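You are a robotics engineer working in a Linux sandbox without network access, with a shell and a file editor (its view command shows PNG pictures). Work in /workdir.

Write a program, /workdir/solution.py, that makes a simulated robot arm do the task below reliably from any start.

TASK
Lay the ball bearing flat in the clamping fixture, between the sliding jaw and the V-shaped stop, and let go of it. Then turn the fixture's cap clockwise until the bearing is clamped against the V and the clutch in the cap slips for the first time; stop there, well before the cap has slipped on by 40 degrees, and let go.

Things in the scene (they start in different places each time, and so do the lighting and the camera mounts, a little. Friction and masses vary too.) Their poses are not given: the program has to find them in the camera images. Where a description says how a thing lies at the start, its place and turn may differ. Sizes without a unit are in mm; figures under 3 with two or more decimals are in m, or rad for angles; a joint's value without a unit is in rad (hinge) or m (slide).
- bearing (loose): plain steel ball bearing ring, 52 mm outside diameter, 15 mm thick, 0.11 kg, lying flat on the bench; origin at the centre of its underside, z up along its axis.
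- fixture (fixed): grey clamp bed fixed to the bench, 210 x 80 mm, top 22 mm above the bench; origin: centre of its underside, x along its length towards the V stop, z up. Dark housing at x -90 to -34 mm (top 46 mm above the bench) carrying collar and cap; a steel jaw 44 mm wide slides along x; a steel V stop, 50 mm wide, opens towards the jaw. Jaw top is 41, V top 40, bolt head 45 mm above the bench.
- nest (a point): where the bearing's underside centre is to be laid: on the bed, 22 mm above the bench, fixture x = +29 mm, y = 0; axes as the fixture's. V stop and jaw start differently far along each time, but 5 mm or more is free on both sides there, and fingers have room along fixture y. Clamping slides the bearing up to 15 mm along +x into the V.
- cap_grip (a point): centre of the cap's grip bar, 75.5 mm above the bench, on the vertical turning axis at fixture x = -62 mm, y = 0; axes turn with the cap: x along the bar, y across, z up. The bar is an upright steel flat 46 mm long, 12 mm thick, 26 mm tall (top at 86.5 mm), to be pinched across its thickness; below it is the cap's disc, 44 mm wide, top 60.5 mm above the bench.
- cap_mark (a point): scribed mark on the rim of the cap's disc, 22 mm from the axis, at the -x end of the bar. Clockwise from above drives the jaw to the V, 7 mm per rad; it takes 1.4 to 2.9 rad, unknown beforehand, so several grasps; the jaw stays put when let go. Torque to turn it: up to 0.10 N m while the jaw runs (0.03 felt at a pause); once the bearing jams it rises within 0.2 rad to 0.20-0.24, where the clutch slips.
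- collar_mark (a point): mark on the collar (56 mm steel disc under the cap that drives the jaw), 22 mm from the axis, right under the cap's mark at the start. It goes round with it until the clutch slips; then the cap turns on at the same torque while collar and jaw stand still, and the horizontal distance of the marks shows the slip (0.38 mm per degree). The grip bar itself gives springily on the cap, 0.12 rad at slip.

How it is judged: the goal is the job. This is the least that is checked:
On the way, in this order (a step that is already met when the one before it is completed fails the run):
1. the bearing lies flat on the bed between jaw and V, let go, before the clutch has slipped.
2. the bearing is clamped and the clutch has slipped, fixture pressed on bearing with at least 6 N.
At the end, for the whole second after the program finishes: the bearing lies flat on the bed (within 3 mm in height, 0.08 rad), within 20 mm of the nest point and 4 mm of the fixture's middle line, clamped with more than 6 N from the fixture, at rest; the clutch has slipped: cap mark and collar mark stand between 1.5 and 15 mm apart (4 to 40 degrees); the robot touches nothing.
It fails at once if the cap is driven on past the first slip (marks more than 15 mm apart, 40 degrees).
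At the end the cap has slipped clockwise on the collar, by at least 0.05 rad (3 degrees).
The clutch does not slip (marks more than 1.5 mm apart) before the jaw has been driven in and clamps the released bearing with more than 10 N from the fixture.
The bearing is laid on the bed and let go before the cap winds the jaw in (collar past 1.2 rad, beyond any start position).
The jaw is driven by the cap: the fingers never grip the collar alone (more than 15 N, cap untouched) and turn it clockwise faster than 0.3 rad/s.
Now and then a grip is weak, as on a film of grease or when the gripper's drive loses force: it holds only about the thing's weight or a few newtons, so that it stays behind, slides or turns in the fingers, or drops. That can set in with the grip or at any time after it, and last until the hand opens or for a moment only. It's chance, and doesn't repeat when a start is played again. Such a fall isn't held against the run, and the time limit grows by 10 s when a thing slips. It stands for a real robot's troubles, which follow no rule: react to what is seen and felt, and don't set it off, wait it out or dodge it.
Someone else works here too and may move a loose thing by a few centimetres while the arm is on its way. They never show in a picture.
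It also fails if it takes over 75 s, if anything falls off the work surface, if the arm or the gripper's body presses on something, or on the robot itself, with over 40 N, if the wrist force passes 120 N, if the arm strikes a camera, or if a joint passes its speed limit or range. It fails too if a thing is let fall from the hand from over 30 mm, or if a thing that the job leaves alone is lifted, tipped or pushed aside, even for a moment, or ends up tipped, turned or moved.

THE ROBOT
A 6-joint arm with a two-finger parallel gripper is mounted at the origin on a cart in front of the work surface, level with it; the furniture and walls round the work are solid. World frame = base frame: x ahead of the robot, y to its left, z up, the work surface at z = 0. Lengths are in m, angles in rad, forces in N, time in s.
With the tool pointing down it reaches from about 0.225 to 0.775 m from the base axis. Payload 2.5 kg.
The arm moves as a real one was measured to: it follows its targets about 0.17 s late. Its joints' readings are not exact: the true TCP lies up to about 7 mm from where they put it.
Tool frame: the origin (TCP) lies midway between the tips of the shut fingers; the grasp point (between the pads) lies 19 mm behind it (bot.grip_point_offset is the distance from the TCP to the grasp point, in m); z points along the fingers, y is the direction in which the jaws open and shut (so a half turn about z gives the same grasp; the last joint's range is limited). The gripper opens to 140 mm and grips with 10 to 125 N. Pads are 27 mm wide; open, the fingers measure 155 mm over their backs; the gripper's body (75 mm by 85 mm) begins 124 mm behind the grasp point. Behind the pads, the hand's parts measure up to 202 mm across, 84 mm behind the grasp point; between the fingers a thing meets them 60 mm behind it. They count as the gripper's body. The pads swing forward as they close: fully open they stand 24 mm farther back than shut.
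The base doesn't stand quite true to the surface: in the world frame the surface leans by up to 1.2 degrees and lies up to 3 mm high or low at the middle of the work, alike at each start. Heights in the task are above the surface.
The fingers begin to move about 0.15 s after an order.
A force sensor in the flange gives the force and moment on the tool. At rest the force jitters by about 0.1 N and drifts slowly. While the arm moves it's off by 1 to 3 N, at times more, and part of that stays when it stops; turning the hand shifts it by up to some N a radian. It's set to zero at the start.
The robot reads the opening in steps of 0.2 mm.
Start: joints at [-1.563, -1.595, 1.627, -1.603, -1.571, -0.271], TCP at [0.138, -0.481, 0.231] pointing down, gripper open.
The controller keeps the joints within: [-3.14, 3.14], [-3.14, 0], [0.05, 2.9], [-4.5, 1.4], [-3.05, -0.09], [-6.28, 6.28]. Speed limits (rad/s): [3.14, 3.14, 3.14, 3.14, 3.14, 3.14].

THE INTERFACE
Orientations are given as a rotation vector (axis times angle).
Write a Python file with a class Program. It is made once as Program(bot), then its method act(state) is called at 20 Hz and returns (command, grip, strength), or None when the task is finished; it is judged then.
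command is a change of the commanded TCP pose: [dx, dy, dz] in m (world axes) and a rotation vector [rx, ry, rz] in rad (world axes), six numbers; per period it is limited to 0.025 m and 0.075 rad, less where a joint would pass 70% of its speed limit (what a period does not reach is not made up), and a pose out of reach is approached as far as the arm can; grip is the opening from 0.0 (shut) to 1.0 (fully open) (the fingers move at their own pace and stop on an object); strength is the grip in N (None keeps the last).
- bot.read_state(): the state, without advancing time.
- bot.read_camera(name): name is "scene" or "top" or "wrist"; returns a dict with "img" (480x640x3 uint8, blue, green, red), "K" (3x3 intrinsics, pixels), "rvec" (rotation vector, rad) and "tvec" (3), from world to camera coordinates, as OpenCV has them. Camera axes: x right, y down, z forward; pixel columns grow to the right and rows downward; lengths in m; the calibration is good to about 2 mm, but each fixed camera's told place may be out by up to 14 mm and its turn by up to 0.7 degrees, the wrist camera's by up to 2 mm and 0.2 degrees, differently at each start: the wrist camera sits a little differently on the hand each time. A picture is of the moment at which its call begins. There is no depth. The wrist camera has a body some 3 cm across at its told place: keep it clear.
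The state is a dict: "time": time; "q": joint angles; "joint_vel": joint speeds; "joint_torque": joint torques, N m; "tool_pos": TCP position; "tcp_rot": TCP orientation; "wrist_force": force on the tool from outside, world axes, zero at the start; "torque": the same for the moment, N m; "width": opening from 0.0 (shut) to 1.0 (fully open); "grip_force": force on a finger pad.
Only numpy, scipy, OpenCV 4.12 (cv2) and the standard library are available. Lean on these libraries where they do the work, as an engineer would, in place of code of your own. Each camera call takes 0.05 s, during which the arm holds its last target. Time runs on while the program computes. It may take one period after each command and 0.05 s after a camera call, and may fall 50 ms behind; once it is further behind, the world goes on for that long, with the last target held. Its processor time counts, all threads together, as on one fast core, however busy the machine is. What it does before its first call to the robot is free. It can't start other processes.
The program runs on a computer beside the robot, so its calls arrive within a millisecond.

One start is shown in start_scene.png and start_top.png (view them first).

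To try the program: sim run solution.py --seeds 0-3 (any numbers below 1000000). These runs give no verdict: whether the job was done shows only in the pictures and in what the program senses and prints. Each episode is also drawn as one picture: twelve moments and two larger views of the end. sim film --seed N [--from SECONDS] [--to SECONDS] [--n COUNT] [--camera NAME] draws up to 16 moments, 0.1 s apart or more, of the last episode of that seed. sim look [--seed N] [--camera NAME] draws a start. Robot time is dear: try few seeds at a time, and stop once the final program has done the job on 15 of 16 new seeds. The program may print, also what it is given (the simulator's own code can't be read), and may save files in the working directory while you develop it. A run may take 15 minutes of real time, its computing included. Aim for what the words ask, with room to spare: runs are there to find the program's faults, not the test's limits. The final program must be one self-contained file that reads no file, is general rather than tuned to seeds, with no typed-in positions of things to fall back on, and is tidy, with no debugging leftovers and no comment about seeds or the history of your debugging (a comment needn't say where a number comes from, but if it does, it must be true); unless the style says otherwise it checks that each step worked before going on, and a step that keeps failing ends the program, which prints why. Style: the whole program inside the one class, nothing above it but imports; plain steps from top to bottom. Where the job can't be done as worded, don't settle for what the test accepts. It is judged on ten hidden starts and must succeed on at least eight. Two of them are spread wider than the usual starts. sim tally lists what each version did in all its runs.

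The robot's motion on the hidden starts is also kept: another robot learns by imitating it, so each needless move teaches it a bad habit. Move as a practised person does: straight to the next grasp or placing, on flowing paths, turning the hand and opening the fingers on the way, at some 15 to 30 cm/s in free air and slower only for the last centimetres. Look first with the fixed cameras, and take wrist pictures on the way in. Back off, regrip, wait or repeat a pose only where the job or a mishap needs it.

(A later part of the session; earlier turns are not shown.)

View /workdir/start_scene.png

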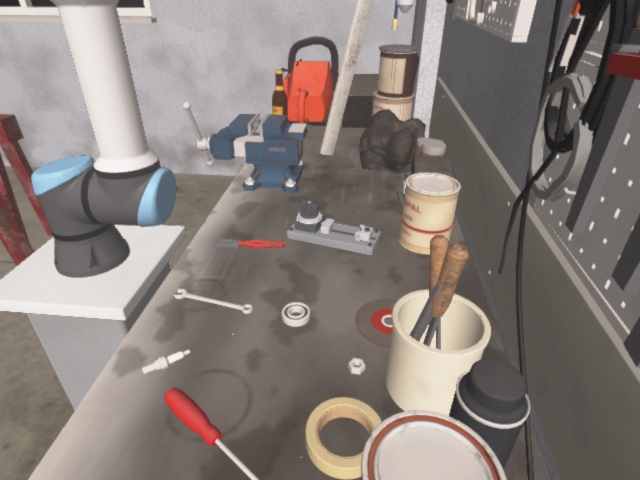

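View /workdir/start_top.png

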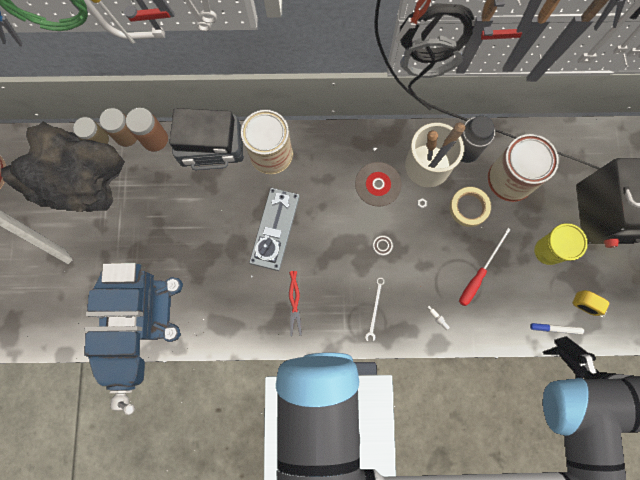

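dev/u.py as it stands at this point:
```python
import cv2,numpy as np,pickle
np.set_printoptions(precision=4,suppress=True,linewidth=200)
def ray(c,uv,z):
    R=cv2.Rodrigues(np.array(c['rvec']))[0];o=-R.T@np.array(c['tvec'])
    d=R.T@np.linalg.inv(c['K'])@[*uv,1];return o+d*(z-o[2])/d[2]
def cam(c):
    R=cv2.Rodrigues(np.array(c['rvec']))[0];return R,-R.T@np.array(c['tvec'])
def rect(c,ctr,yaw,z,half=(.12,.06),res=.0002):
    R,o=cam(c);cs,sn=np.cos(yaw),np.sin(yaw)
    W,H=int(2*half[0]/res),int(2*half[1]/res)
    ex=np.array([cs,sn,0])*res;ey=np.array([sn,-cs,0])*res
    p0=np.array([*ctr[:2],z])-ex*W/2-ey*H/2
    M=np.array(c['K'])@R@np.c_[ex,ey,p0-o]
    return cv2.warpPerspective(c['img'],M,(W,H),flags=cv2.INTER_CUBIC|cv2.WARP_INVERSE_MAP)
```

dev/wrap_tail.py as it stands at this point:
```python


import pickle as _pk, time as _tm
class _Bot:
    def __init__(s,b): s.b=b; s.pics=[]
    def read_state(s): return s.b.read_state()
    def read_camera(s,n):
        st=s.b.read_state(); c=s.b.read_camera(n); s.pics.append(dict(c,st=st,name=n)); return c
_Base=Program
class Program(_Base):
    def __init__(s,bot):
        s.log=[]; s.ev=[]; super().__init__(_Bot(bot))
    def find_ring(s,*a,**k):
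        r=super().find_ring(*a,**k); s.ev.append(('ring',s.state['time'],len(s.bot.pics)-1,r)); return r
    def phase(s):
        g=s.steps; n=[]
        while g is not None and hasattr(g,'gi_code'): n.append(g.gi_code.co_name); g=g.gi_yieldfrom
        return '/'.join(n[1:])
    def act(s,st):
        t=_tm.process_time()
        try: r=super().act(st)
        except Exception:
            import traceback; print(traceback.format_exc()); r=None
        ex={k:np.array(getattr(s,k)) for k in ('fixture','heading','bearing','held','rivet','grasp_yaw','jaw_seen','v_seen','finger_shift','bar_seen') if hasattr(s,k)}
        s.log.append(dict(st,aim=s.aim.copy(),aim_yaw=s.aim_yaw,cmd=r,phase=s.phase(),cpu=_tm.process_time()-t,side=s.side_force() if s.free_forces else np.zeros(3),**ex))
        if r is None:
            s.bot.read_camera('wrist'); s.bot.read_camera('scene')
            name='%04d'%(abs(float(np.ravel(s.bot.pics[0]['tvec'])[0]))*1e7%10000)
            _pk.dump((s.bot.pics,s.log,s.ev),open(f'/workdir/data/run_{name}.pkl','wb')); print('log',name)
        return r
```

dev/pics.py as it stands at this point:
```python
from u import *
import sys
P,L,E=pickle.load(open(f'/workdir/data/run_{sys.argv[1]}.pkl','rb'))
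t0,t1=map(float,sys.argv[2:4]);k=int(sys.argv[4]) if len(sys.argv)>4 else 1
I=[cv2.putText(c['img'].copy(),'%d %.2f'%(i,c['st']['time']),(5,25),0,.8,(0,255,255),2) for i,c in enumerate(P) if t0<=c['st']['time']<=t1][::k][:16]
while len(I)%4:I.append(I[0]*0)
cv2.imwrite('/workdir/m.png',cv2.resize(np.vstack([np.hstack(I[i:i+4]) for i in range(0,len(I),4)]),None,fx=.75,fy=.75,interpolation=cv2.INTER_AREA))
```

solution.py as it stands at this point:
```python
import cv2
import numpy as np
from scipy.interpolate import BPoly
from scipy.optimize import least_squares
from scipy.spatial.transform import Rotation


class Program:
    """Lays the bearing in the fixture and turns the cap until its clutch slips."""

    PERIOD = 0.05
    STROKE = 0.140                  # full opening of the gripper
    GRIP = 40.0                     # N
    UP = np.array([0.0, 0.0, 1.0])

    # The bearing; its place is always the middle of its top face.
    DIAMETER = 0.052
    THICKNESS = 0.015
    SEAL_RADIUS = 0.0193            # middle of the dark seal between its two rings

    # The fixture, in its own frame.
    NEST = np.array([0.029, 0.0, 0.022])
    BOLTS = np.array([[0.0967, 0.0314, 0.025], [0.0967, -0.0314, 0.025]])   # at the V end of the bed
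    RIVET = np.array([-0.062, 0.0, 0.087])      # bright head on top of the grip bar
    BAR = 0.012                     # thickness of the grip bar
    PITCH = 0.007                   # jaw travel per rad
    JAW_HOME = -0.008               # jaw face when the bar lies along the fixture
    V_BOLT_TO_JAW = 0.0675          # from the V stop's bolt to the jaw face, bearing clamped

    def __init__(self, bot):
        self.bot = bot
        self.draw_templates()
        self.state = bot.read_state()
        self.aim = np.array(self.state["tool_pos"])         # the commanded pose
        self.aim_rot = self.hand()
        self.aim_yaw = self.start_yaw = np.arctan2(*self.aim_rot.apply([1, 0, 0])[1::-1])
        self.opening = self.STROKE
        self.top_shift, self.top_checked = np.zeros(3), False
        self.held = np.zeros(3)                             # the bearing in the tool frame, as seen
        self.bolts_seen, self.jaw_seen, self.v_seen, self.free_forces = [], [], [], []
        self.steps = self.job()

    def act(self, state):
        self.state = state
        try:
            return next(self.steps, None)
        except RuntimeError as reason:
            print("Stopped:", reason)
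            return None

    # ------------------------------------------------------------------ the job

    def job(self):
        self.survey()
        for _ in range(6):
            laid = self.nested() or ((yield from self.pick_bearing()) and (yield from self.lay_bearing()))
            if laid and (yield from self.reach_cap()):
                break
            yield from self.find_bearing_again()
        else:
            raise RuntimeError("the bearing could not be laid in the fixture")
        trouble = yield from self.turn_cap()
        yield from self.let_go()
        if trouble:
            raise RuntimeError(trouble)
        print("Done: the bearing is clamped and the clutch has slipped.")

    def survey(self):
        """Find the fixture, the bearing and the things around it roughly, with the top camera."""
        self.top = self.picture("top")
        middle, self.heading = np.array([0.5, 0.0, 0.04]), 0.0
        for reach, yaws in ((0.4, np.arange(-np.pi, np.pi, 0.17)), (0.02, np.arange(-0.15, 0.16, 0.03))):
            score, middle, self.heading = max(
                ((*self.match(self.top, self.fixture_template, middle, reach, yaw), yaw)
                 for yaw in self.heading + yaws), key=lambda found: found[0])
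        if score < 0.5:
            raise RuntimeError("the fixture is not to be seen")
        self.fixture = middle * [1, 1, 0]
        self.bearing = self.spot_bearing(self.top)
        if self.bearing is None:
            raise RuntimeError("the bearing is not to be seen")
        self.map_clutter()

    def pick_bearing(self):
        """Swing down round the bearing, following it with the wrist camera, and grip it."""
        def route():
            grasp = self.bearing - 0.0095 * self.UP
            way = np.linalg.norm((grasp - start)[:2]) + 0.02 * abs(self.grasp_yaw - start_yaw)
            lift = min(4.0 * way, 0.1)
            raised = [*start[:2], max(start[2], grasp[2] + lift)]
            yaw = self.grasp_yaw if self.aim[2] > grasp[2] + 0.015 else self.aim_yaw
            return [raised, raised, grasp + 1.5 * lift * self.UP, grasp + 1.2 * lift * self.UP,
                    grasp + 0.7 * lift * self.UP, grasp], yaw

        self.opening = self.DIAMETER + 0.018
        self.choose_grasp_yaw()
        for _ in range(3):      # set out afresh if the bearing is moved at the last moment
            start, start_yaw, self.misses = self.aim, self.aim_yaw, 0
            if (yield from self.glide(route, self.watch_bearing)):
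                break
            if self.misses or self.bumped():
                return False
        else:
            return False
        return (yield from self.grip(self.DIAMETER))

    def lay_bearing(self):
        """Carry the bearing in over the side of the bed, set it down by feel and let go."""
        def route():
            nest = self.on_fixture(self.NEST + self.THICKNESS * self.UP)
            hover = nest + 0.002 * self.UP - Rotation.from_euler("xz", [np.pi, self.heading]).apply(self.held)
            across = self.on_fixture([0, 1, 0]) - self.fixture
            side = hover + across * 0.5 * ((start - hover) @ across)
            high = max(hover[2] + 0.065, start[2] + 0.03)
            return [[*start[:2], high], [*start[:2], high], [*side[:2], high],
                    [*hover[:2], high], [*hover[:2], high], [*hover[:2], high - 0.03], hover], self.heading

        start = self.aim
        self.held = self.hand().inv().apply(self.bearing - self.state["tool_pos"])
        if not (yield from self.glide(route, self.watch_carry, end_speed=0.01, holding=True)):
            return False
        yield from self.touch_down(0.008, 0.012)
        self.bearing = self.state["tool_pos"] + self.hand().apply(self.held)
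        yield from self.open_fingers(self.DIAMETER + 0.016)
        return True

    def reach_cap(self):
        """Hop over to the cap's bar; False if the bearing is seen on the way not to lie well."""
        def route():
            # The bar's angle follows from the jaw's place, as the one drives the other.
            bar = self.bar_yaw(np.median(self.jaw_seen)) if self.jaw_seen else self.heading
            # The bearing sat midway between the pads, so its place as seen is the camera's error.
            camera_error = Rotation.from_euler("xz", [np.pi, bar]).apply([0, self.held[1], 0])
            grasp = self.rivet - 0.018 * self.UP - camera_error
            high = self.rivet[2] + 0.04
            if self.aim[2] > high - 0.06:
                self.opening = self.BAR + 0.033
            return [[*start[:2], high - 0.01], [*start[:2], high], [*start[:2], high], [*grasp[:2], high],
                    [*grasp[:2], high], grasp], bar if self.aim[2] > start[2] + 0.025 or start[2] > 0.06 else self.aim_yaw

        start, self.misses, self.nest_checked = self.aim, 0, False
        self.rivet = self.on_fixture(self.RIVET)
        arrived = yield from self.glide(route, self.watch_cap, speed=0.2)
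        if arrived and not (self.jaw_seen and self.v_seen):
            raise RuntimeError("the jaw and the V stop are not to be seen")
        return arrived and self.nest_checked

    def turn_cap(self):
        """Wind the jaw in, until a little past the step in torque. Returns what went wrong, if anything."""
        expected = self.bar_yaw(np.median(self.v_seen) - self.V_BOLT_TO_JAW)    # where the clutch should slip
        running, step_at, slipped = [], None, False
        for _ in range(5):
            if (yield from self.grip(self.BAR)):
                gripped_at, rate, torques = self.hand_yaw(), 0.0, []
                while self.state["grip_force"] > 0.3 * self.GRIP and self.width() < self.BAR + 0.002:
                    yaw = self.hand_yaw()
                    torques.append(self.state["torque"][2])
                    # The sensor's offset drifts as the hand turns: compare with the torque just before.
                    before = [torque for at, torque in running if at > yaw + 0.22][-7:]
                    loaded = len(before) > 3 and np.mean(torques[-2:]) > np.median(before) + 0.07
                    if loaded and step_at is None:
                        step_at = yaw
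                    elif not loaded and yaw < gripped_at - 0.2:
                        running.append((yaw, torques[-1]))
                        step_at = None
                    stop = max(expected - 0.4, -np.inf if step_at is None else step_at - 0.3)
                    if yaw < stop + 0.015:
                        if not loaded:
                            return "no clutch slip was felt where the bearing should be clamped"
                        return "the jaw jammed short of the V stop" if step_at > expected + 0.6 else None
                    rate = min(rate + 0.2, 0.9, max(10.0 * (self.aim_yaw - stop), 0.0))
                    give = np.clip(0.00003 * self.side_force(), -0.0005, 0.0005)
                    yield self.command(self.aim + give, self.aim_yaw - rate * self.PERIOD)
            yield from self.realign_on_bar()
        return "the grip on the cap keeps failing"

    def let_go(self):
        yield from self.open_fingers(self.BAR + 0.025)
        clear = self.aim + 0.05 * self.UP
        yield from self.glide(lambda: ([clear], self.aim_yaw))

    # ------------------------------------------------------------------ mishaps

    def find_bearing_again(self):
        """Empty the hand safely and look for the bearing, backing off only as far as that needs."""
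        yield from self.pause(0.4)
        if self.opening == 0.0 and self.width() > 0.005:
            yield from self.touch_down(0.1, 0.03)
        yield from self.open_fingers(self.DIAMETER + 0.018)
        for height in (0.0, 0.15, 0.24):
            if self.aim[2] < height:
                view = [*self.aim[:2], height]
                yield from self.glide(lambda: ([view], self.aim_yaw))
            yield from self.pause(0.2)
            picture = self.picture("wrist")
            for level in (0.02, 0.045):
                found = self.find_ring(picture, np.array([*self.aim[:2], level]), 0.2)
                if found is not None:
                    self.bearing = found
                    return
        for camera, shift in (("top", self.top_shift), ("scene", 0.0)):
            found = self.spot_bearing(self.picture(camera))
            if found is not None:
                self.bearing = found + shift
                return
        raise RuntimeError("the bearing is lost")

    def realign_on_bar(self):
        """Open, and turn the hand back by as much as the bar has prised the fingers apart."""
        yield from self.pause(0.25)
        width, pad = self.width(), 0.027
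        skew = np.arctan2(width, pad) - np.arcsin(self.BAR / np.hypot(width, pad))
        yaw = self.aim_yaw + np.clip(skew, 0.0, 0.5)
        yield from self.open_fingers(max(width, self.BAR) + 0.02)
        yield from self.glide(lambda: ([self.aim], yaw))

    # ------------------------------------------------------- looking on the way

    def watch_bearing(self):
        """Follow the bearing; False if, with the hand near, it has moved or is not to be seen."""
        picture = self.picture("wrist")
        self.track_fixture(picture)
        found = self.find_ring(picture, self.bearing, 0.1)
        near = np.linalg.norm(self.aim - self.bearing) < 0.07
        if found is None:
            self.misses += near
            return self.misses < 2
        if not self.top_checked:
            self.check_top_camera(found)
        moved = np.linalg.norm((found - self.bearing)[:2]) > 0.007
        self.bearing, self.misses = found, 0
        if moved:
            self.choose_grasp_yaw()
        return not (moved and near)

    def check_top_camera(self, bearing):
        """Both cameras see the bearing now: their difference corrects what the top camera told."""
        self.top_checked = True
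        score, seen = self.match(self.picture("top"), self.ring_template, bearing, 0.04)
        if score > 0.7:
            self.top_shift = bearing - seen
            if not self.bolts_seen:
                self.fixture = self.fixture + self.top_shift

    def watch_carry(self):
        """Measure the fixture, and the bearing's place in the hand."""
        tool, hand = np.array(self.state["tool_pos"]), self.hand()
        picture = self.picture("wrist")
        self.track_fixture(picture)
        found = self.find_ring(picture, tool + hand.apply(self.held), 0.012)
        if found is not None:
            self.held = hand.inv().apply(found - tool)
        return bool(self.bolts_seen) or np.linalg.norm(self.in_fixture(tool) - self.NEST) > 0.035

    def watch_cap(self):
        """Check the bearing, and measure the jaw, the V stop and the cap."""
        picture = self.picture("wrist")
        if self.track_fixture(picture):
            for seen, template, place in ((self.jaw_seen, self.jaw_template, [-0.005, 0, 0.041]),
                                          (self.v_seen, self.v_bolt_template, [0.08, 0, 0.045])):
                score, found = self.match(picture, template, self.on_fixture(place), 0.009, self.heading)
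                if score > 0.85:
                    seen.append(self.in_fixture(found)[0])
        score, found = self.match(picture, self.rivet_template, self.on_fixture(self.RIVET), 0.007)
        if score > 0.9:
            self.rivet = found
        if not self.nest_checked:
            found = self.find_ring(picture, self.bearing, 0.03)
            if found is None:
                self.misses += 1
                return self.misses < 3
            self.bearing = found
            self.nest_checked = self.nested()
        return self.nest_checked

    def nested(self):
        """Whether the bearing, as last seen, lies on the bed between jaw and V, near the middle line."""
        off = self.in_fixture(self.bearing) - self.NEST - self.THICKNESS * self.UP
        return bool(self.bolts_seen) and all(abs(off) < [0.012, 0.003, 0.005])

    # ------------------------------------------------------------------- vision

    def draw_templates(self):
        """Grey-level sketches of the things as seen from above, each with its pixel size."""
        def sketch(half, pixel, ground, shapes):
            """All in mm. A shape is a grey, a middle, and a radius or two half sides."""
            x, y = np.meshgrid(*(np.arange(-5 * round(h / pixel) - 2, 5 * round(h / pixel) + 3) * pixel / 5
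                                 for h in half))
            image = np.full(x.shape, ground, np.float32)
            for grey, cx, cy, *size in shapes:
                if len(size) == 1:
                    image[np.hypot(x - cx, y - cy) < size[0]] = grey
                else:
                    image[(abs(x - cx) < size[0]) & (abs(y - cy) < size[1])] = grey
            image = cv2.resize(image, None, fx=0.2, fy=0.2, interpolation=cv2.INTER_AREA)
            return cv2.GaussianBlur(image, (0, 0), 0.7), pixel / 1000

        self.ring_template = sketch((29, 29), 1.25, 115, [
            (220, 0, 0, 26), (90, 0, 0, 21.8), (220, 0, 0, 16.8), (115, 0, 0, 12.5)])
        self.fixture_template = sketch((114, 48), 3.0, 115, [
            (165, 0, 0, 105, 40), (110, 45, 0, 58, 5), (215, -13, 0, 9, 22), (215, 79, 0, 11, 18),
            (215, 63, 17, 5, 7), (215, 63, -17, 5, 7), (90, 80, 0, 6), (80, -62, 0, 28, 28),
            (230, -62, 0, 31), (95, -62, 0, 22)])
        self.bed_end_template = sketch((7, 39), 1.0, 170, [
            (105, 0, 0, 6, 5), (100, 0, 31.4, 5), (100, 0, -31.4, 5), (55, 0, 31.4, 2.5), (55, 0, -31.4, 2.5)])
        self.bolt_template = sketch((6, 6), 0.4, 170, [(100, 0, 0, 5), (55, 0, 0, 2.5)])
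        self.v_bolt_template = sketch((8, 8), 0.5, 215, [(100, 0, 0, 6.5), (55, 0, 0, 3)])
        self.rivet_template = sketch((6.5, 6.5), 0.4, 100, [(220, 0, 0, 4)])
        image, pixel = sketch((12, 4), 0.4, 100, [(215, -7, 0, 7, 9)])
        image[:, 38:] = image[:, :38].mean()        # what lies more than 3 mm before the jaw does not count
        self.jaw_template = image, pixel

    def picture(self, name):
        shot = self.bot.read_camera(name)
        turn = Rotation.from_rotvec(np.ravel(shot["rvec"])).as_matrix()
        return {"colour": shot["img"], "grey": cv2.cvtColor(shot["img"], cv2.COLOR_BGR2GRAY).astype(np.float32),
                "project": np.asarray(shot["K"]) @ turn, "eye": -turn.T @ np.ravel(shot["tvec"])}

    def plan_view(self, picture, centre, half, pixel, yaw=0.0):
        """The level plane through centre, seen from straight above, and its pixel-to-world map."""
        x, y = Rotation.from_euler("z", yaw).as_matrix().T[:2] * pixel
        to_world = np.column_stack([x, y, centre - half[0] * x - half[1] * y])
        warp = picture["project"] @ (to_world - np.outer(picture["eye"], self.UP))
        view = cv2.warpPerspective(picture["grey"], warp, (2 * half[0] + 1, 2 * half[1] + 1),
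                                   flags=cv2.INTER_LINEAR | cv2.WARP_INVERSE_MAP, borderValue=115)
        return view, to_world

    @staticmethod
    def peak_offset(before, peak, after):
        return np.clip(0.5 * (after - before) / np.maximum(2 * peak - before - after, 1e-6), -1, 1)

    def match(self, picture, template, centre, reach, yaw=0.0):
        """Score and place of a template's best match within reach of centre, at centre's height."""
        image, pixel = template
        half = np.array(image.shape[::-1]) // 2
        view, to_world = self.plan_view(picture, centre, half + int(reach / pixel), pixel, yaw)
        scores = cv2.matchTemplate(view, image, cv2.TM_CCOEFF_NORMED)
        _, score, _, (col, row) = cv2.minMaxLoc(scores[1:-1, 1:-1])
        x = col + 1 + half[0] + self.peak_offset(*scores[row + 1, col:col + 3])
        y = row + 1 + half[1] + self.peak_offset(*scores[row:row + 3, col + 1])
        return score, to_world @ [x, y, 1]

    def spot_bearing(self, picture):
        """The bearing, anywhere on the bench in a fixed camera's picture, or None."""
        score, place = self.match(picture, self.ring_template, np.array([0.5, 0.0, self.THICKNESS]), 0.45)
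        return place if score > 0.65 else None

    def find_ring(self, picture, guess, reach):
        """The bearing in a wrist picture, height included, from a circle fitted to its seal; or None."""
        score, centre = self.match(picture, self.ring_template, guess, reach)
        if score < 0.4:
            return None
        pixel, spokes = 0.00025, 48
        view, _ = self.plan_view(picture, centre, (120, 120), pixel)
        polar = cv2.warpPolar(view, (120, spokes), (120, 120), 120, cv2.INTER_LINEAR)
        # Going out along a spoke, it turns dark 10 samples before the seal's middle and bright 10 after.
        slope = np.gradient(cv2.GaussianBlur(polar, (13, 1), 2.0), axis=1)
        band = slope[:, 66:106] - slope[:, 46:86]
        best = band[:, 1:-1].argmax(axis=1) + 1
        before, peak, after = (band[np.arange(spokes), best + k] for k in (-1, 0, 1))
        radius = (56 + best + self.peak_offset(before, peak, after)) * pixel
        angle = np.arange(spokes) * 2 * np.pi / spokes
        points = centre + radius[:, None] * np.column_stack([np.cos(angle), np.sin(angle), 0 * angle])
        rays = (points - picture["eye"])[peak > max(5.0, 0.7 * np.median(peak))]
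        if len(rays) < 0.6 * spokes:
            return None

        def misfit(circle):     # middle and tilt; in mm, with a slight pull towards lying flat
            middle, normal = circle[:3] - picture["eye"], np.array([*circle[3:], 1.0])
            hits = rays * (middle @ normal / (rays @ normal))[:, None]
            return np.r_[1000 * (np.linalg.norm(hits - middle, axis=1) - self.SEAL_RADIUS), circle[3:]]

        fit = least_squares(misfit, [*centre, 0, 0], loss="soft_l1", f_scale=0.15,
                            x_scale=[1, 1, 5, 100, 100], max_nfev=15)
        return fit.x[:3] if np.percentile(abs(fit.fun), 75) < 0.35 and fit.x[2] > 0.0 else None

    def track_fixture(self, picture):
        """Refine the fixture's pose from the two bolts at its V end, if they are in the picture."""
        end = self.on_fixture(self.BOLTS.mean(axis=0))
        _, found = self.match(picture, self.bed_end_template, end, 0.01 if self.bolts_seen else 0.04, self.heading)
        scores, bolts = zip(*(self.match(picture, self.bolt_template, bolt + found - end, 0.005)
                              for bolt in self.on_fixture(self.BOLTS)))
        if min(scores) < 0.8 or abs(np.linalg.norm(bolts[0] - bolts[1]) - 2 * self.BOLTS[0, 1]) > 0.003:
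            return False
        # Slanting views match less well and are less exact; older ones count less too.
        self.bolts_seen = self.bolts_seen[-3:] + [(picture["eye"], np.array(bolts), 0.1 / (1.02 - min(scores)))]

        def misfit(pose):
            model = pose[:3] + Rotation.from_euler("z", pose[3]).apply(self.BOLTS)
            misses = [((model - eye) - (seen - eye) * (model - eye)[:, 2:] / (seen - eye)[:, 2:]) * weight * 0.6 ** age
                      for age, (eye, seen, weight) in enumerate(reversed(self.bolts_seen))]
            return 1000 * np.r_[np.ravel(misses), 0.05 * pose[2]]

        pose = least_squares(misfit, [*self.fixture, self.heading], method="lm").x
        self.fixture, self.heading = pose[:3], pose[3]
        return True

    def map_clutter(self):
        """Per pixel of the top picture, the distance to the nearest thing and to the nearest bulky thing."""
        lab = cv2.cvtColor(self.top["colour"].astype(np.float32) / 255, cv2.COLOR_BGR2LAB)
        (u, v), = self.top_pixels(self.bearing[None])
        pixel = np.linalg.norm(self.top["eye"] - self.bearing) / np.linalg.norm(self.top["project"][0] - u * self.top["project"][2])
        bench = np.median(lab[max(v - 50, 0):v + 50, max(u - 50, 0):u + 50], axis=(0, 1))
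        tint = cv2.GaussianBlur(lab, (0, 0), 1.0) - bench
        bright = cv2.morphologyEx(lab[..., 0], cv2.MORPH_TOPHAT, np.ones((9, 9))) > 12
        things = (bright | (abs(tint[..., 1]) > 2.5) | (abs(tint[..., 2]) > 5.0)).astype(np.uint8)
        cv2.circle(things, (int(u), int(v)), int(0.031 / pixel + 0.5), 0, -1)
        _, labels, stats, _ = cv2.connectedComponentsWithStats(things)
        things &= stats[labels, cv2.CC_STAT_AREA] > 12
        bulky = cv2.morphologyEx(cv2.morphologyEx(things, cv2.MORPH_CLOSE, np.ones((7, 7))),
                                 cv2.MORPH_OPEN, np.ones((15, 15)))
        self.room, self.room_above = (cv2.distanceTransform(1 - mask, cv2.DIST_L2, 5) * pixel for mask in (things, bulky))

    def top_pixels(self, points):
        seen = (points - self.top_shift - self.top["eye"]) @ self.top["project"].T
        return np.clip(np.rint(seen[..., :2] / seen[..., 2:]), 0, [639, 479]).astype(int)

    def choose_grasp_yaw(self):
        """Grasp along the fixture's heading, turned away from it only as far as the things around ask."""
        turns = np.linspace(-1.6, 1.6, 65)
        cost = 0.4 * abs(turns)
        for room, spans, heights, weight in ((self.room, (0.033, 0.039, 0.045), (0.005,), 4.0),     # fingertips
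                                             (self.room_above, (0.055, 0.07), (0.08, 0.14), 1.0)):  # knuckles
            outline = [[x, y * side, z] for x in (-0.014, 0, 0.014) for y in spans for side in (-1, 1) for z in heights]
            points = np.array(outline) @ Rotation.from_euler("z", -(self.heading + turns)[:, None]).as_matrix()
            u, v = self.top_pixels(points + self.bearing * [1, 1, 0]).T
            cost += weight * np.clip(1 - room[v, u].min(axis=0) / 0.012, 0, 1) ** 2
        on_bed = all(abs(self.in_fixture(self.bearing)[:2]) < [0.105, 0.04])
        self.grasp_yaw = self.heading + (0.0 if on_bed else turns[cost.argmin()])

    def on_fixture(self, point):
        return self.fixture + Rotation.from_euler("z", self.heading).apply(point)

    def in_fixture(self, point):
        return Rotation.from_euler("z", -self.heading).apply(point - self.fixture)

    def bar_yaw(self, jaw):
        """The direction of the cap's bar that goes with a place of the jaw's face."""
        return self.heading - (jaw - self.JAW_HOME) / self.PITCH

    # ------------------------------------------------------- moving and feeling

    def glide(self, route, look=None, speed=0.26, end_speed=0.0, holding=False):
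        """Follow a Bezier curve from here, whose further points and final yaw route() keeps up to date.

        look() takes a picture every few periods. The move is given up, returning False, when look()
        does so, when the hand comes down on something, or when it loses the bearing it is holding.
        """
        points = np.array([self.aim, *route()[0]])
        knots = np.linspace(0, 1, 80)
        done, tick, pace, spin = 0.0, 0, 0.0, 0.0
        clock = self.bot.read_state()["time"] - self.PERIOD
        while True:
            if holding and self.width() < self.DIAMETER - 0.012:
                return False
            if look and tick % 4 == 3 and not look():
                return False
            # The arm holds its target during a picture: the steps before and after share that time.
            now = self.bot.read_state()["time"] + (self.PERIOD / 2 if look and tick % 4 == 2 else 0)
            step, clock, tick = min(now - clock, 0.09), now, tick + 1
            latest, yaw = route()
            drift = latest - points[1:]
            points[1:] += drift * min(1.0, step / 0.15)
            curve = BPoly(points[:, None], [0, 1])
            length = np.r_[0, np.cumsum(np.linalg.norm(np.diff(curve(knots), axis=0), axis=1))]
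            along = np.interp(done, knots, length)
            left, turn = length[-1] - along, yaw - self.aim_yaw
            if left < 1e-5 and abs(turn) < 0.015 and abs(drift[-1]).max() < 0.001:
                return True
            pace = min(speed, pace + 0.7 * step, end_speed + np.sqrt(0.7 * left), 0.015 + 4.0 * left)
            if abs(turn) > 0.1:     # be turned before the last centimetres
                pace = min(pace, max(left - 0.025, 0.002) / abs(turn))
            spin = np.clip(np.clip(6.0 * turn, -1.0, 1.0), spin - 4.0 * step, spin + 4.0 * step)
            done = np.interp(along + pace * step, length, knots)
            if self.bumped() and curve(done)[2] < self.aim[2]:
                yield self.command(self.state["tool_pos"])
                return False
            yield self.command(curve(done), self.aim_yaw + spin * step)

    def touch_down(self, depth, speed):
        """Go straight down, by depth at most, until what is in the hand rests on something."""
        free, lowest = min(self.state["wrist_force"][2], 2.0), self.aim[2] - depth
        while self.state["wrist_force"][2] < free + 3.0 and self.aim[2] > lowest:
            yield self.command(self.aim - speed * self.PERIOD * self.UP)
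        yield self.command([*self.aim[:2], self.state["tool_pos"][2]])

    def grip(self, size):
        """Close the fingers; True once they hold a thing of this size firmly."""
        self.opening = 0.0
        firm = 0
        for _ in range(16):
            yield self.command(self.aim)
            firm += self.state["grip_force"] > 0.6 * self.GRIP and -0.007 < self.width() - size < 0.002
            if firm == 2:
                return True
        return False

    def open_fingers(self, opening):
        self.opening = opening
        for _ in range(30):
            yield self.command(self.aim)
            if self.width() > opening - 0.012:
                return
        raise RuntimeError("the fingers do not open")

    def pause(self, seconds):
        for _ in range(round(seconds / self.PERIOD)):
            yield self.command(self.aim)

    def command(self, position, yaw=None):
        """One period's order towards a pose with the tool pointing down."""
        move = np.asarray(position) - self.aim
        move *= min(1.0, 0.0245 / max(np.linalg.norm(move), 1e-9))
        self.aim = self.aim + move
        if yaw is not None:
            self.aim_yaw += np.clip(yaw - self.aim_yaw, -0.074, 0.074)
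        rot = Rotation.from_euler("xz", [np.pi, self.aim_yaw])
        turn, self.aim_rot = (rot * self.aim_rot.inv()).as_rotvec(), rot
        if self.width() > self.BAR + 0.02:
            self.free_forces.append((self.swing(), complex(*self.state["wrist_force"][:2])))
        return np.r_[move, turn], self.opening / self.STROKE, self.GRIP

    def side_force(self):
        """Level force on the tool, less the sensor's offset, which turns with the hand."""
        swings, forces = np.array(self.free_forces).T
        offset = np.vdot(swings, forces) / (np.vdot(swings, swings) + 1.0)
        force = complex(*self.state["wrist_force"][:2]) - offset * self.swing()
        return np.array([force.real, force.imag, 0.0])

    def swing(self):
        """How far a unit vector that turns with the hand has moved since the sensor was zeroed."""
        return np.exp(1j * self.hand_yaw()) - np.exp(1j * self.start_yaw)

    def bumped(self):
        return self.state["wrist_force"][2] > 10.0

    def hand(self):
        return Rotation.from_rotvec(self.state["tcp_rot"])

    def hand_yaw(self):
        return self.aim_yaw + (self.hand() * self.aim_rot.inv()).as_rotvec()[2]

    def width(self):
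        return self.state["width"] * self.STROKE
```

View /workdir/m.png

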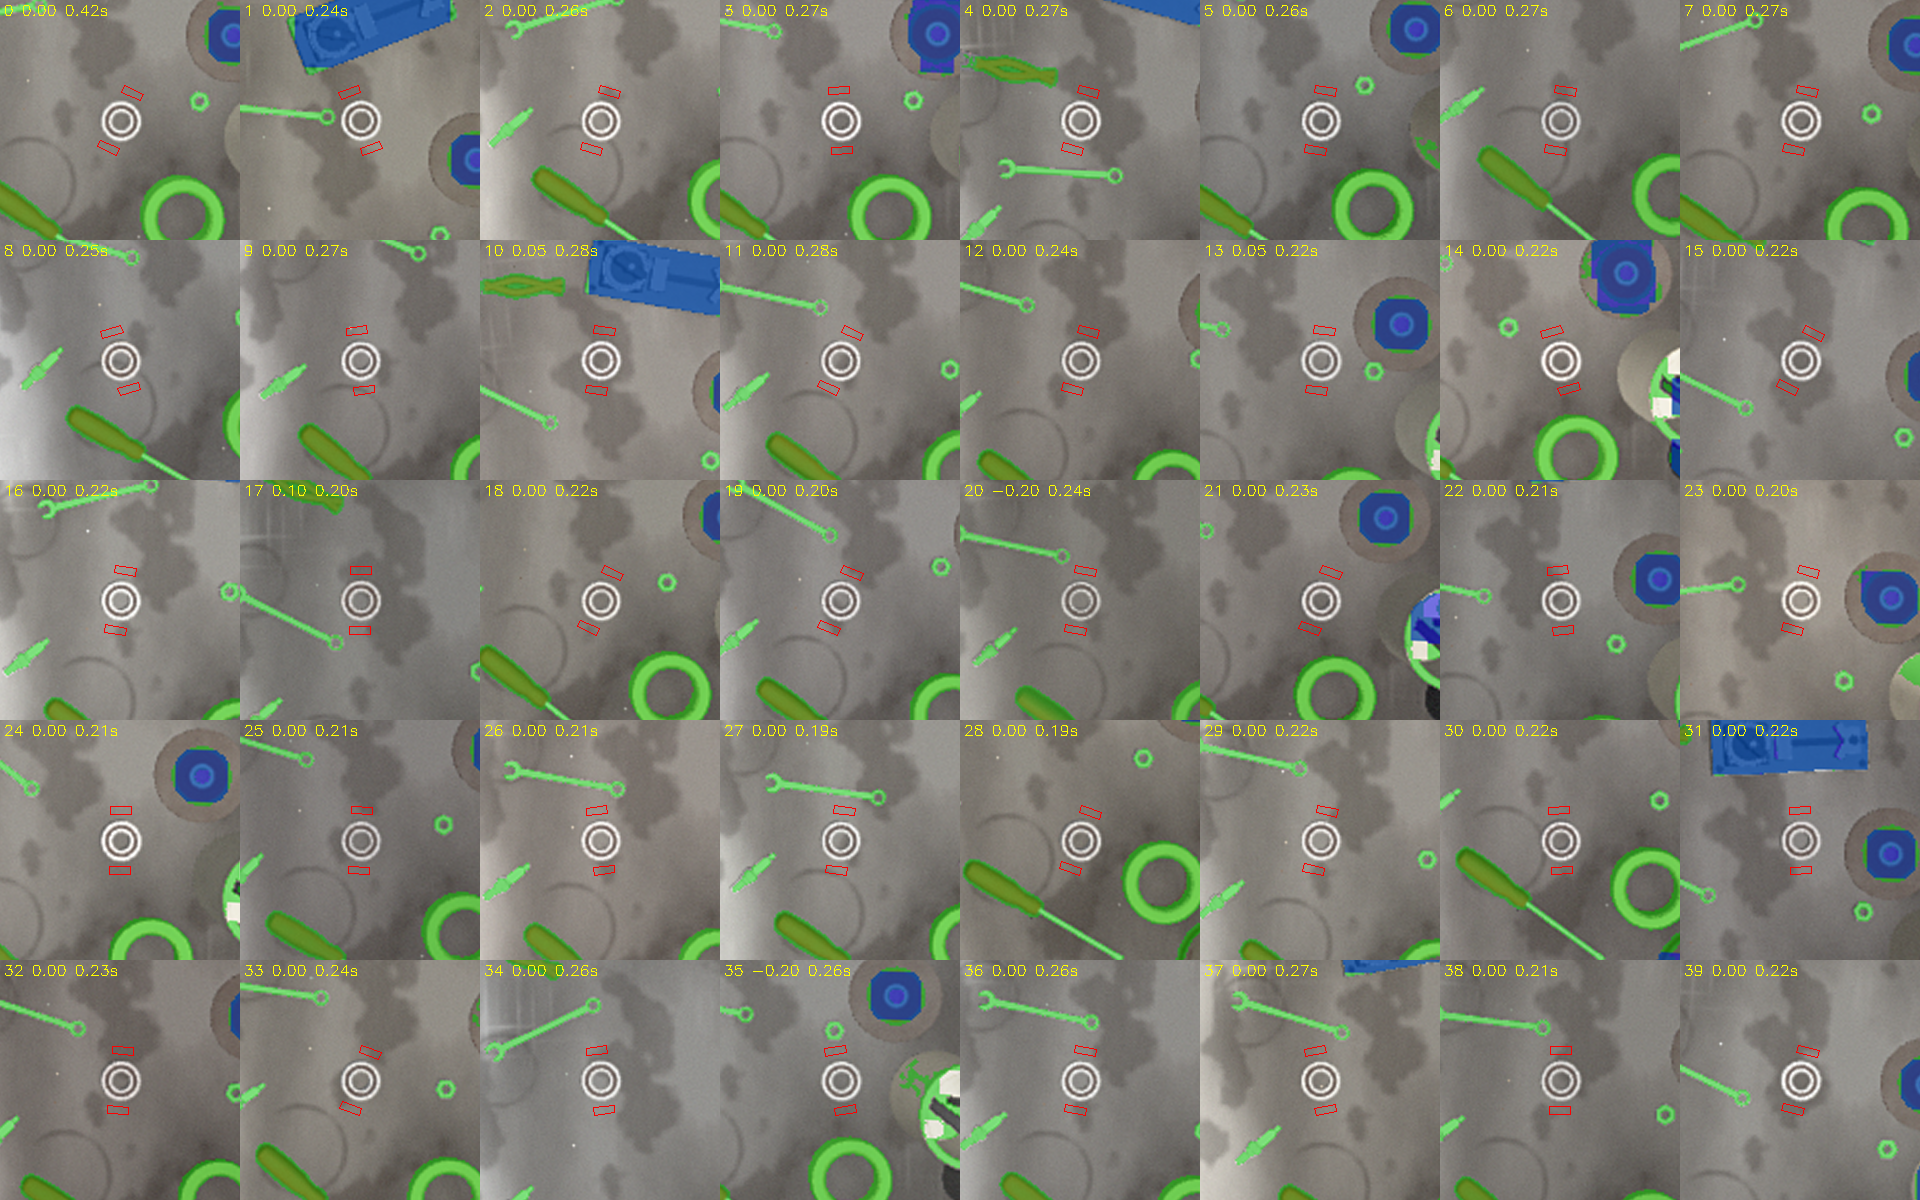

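```bash
cd /workdir; python3 - <<'E'
s=open('/workdir/solution.py').read()
def rep(a,b):
    global s
    assert s.count(a)==1,a
    s=s.replace(a,b)
rep("SEAL_RADIUS = 0.0193 ","SEAL_RADIUS = 0.019  ")
rep("0.0095 * self.UP","0.010 * self.UP")
rep("""        image, pixel = sketch((12, 4), 0.4, 100, [(215, -7, 0, 7, 9)])
        image[:, 38:] = image[:, :38].mean()        # what lies more than 3 mm before the jaw does not count
        self.jaw_template = image, pixel
""","""        self.jaw_template = sketch((7.2, 4), 0.4, 215, [(100, 8, 0, 4, 9)])     # face 4 mm from its middle
""")
rep("""            for seen, template, place in ((self.jaw_seen, self.jaw_template, [-0.005, 0, 0.041]),
                                          (self.v_seen, self.v_bolt_template, [0.08, 0, 0.045])):
                score, found = self.match(picture, template, self.on_fixture(place), 0.009, self.heading)
                if score > 0.85:
                    seen.append(self.in_fixture(found)[0])
""","""            score, found = self.match(picture, self.jaw_template, self.on_fixture([-0.009, 0, 0.041]), 0.008, self.heading)
            if score > 0.85:
                self.jaw_seen.append(self.in_fixture(found)[0] + 0.004)
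            score, found = self.match(picture, self.v_bolt_template, self.on_fixture([0.08, 0, 0.045]), 0.01)
            if score > 0.9:
                self.v_seen.append(self.in_fixture(found)[0])
""")
rep("cv2.MORPH_CLOSE, np.ones((7, 7))","cv2.MORPH_CLOSE, np.ones((13, 13))")
rep("hover = nest + 0.002 * self.UP","hover = nest + 0.0015 * self.UP")
open('/workdir/solution.py','w').write(s)
E
cat > dev/go.sh <<'E'
#!/bin/bash
cd /workdir; s=$1; shift; cat solution.py dev/wrap_tail.py "$@" > dev/w.py; sim run dev/w.py --seeds $s > dev/out.txt; grep -v drawn dev/out.txt | sed 's/(forces smoothed.*limit)//'; grep drawn dev/out.txt | tail -1
python3 dev/summ.py $(grep '^    log ' dev/out.txt | awk '{print $2}')
E
chmod +x dev/go.sh
cat > dev/summ.py <<'E'
from u import *
import sys
from scipy.spatial.transform import Rotation as Ro
np.set_printoptions(precision=1)
tiles=[]
for name in sys.argv[1:]:
    P,L,E=pickle.load(open(f'/workdir/data/run_{name}.pkl','rb'))
    ph=[];last=None
    for l in L:
        p=l['phase'].split('/');p=p[0]+('/'+p[1][:4] if len(p)>1 else '')
        if p!=last: ph.append('%s %.1f'%(p,l['time']));last=p
    print('==',name,' | '.join(ph))
    e=L[-1];T=[l for l in L if l['phase']=='turn_cap']
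    if not T: continue
    def yaw(l):
        x=Ro.from_rotvec(l['tcp_rot']).apply([1,0,0]);return l['aim_yaw']+np.angle(np.exp(1j*(np.arctan2(x[1],x[0])-l['aim_yaw'])))
    y=np.array([yaw(l) for l in T]);tz=np.array([l['torque'][2] for l in T])
    R=[l for l in L if l['phase'].startswith('let_go/glide')]
    zero=np.mean([l['torque'][2] for l in R[2:]]);top=np.mean(tz[-5:])-zero
    k=len(tz)-1
    while k>0 and tz[k]-zero>top-.03:k-=1
    k+=1;exp=e['heading']-(np.median(e['v_seen'])-.0675+.008)/.007
    rings=[x for x in E if x[3] is not None]
    print('   turned %.2f slip~%.0f deg, plateau %.3f, run %.3f, slip start vs expected %.2f'%(y[0]-y[-1],np.degrees(y[k]-e['aim_yaw']),top,np.median(tz[k-10:k-5])-zero,exp-y[k]),'maxside %.1f'%max(np.linalg.norm(l['side']) for l in L if l['phase'].startswith('turn')),'nest',Ro.from_euler('z',-e['heading']).apply(e['bearing']-e['fixture'])*1e3,'held',e['held']*1e3,'jaw',e['jaw_seen']*1e3,'v',e['v_seen']*1e3,'maxFz %.1f'%max(l['wrist_force'][2] for l in L),'cpu %d'%(1e3*max(l['cpu'] for l in L[1:])))
    c=[c for c in P if c['name']=='wrist' and c['st']['time']<T[0]['time']][-2];r=rect(c,e['rivet'],T[0]['aim_yaw'],e['rivet'][2],(.035,.035),.0003)
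    for yy in(96,136):cv2.line(r,(0,yy),(233,yy),(0,0,255))
    tiles.append(np.hstack([cv2.putText(r,name,(3,15),0,.5,(0,255,255)),cv2.resize(P[-2]['img'],(310,233)),cv2.resize(P[-1]['img'][140:330,230:420],(233,233))]))
if tiles:
    if len(tiles)%2:tiles.append(tiles[0]*0)
    cv2.imwrite('/workdir/m.png',np.vstack([np.hstack(tiles[i:i+2]) for i in range(0,len(tiles),2)]))
E
dev/go.sh 2-5
```

View /workdir/m.png

```text
seed 2: ran (13.72 s, 0.17 s of it while the program computed)
  peaks : {'wrist_N': 8.96, 'joint_speed': 0.29}; upsets: ['bearing was moved 19 mm at 1.5 s']
  printed:
    Done: the bearing is clamped and the clutch has slipped.
    log 6804
seed 3: ran (13.31 s, 0.16 s of it while the program computed)
  peaks : {'wrist_N': 13.91, 'joint_speed': 0.33}; upsets: ['bearing was moved 25 mm at 1.3 s']
  printed:
    Done: the bearing is clamped and the clutch has slipped.
    log 9272
seed 4: ran (12.92 s, 0.17 s of it while the program computed)
  peaks : {'wrist_N': 12.65, 'joint_speed': 0.37}
  printed:
    Done: the bearing is clamped and the clutch has slipped.
    log 0500
seed 5: ran (16.02 s, 0.17 s of it while the program computed)
  peaks : {'wrist_N': 10.93, 'joint_speed': 0.28}
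  printed:
    Done: the bearing is clamped and the clutch has slipped.
    log 2291
4 run
seed 5 drawn, picture: /workdir/pics/film_9_5.png
== 6804 pick_bearing/glid 0.0 | pick_bearing/grip 2.6 | lay_bearing/glid 2.9 | lay_bearing/touc 5.3 | lay_bearing/open 5.6 | reach_cap/glid 5.8 | turn_cap/grip 7.4 | turn_cap 7.7 | let_go/open 11.3 | let_go/glid 11.6 |  12.3
   turned 2.89 slip~17 deg, plateau 0.263, run 0.137, slip start vs expected 0.04 maxside 5.0 nest [28.9 -0.  38. ] held [ 0.1  0.1 -9.8] jaw [-5.6 -5.7 -5.8 -5.8] v [79.8 79.8 79.7 79.6] maxFz 17.5 cpu 31
== 9272 pick_bearing/glid 0.0 | pick_bearing/grip 2.9 | lay_bearing/glid 3.3 | lay_bearing/touc 5.8 | lay_bearing/open 6.0 | reach_cap/glid 6.2 | turn_cap/grip 7.8 | turn_cap 8.1 | let_go/open 10.9 | let_go/glid 11.2 |  11.9
   turned 2.17 slip~17 deg, plateau 0.245, run 0.105, slip start vs expected 0.02 maxside 2.3 nest [28.7  0.1 37.1] held [ 0.1 -0.1 -9.3] jaw [-3.8 -3.8 -3.7 -3.4] v [76.9 76.9 77.  76.9] maxFz 19.4 cpu 35
== 0500 pick_bearing/glid 0.0 | pick_bearing/grip 2.9 | lay_bearing/glid 3.3 | lay_bearing/touc 5.1 | lay_bearing/open 5.3 | reach_cap/glid 5.5 | turn_cap/grip 7.1 | turn_cap 7.4 | let_go/open 10.5 | let_go/glid 10.8 |  11.5
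   turned 2.44 slip~15 deg, plateau 0.241, run 0.083, slip start vs expected 0.05 maxside 3.5 nest [28.9  0.1 36.4] held [ 0.  -0.1 -9.4] jaw [-2.9 -2.9 -2.8 -2.5 -2.5] v [79.9 79.9 79.9 79.8 79.7] maxFz 17.8 cpu 30
== 2291 pick_bearing/glid 0.0 | pick_bearing/grip 2.9 | lay_bearing/glid 3.3 | find_bearing_again/paus 3.6 | find_bearing_again/open 4.0 | find_bearing_again/paus 4.4 | pick_bearing/glid 4.6 | pick_bearing/grip 5.4 | lay_bearing/glid 5.7 | lay_bearing/touc 8.1 | lay_bearing/open 8.4 | reach_cap/glid 8.6 | turn_cap/grip 10.1 | turn_cap 10.5 | let_go/open 13.6 | let_go/glid 13.9 |  14.6
   turned 2.49 slip~15 deg, plateau 0.233, run 0.056, slip start vs expected 0.06 maxside 1.7 nest [28.7  0.3 38.1] held [ 0.1  0.3 -9.6] jaw [-6.4 -6.4 -6.2 -6.2] v [76.5 76.6 76.6 76.5] maxFz 12.9 cpu 30
```

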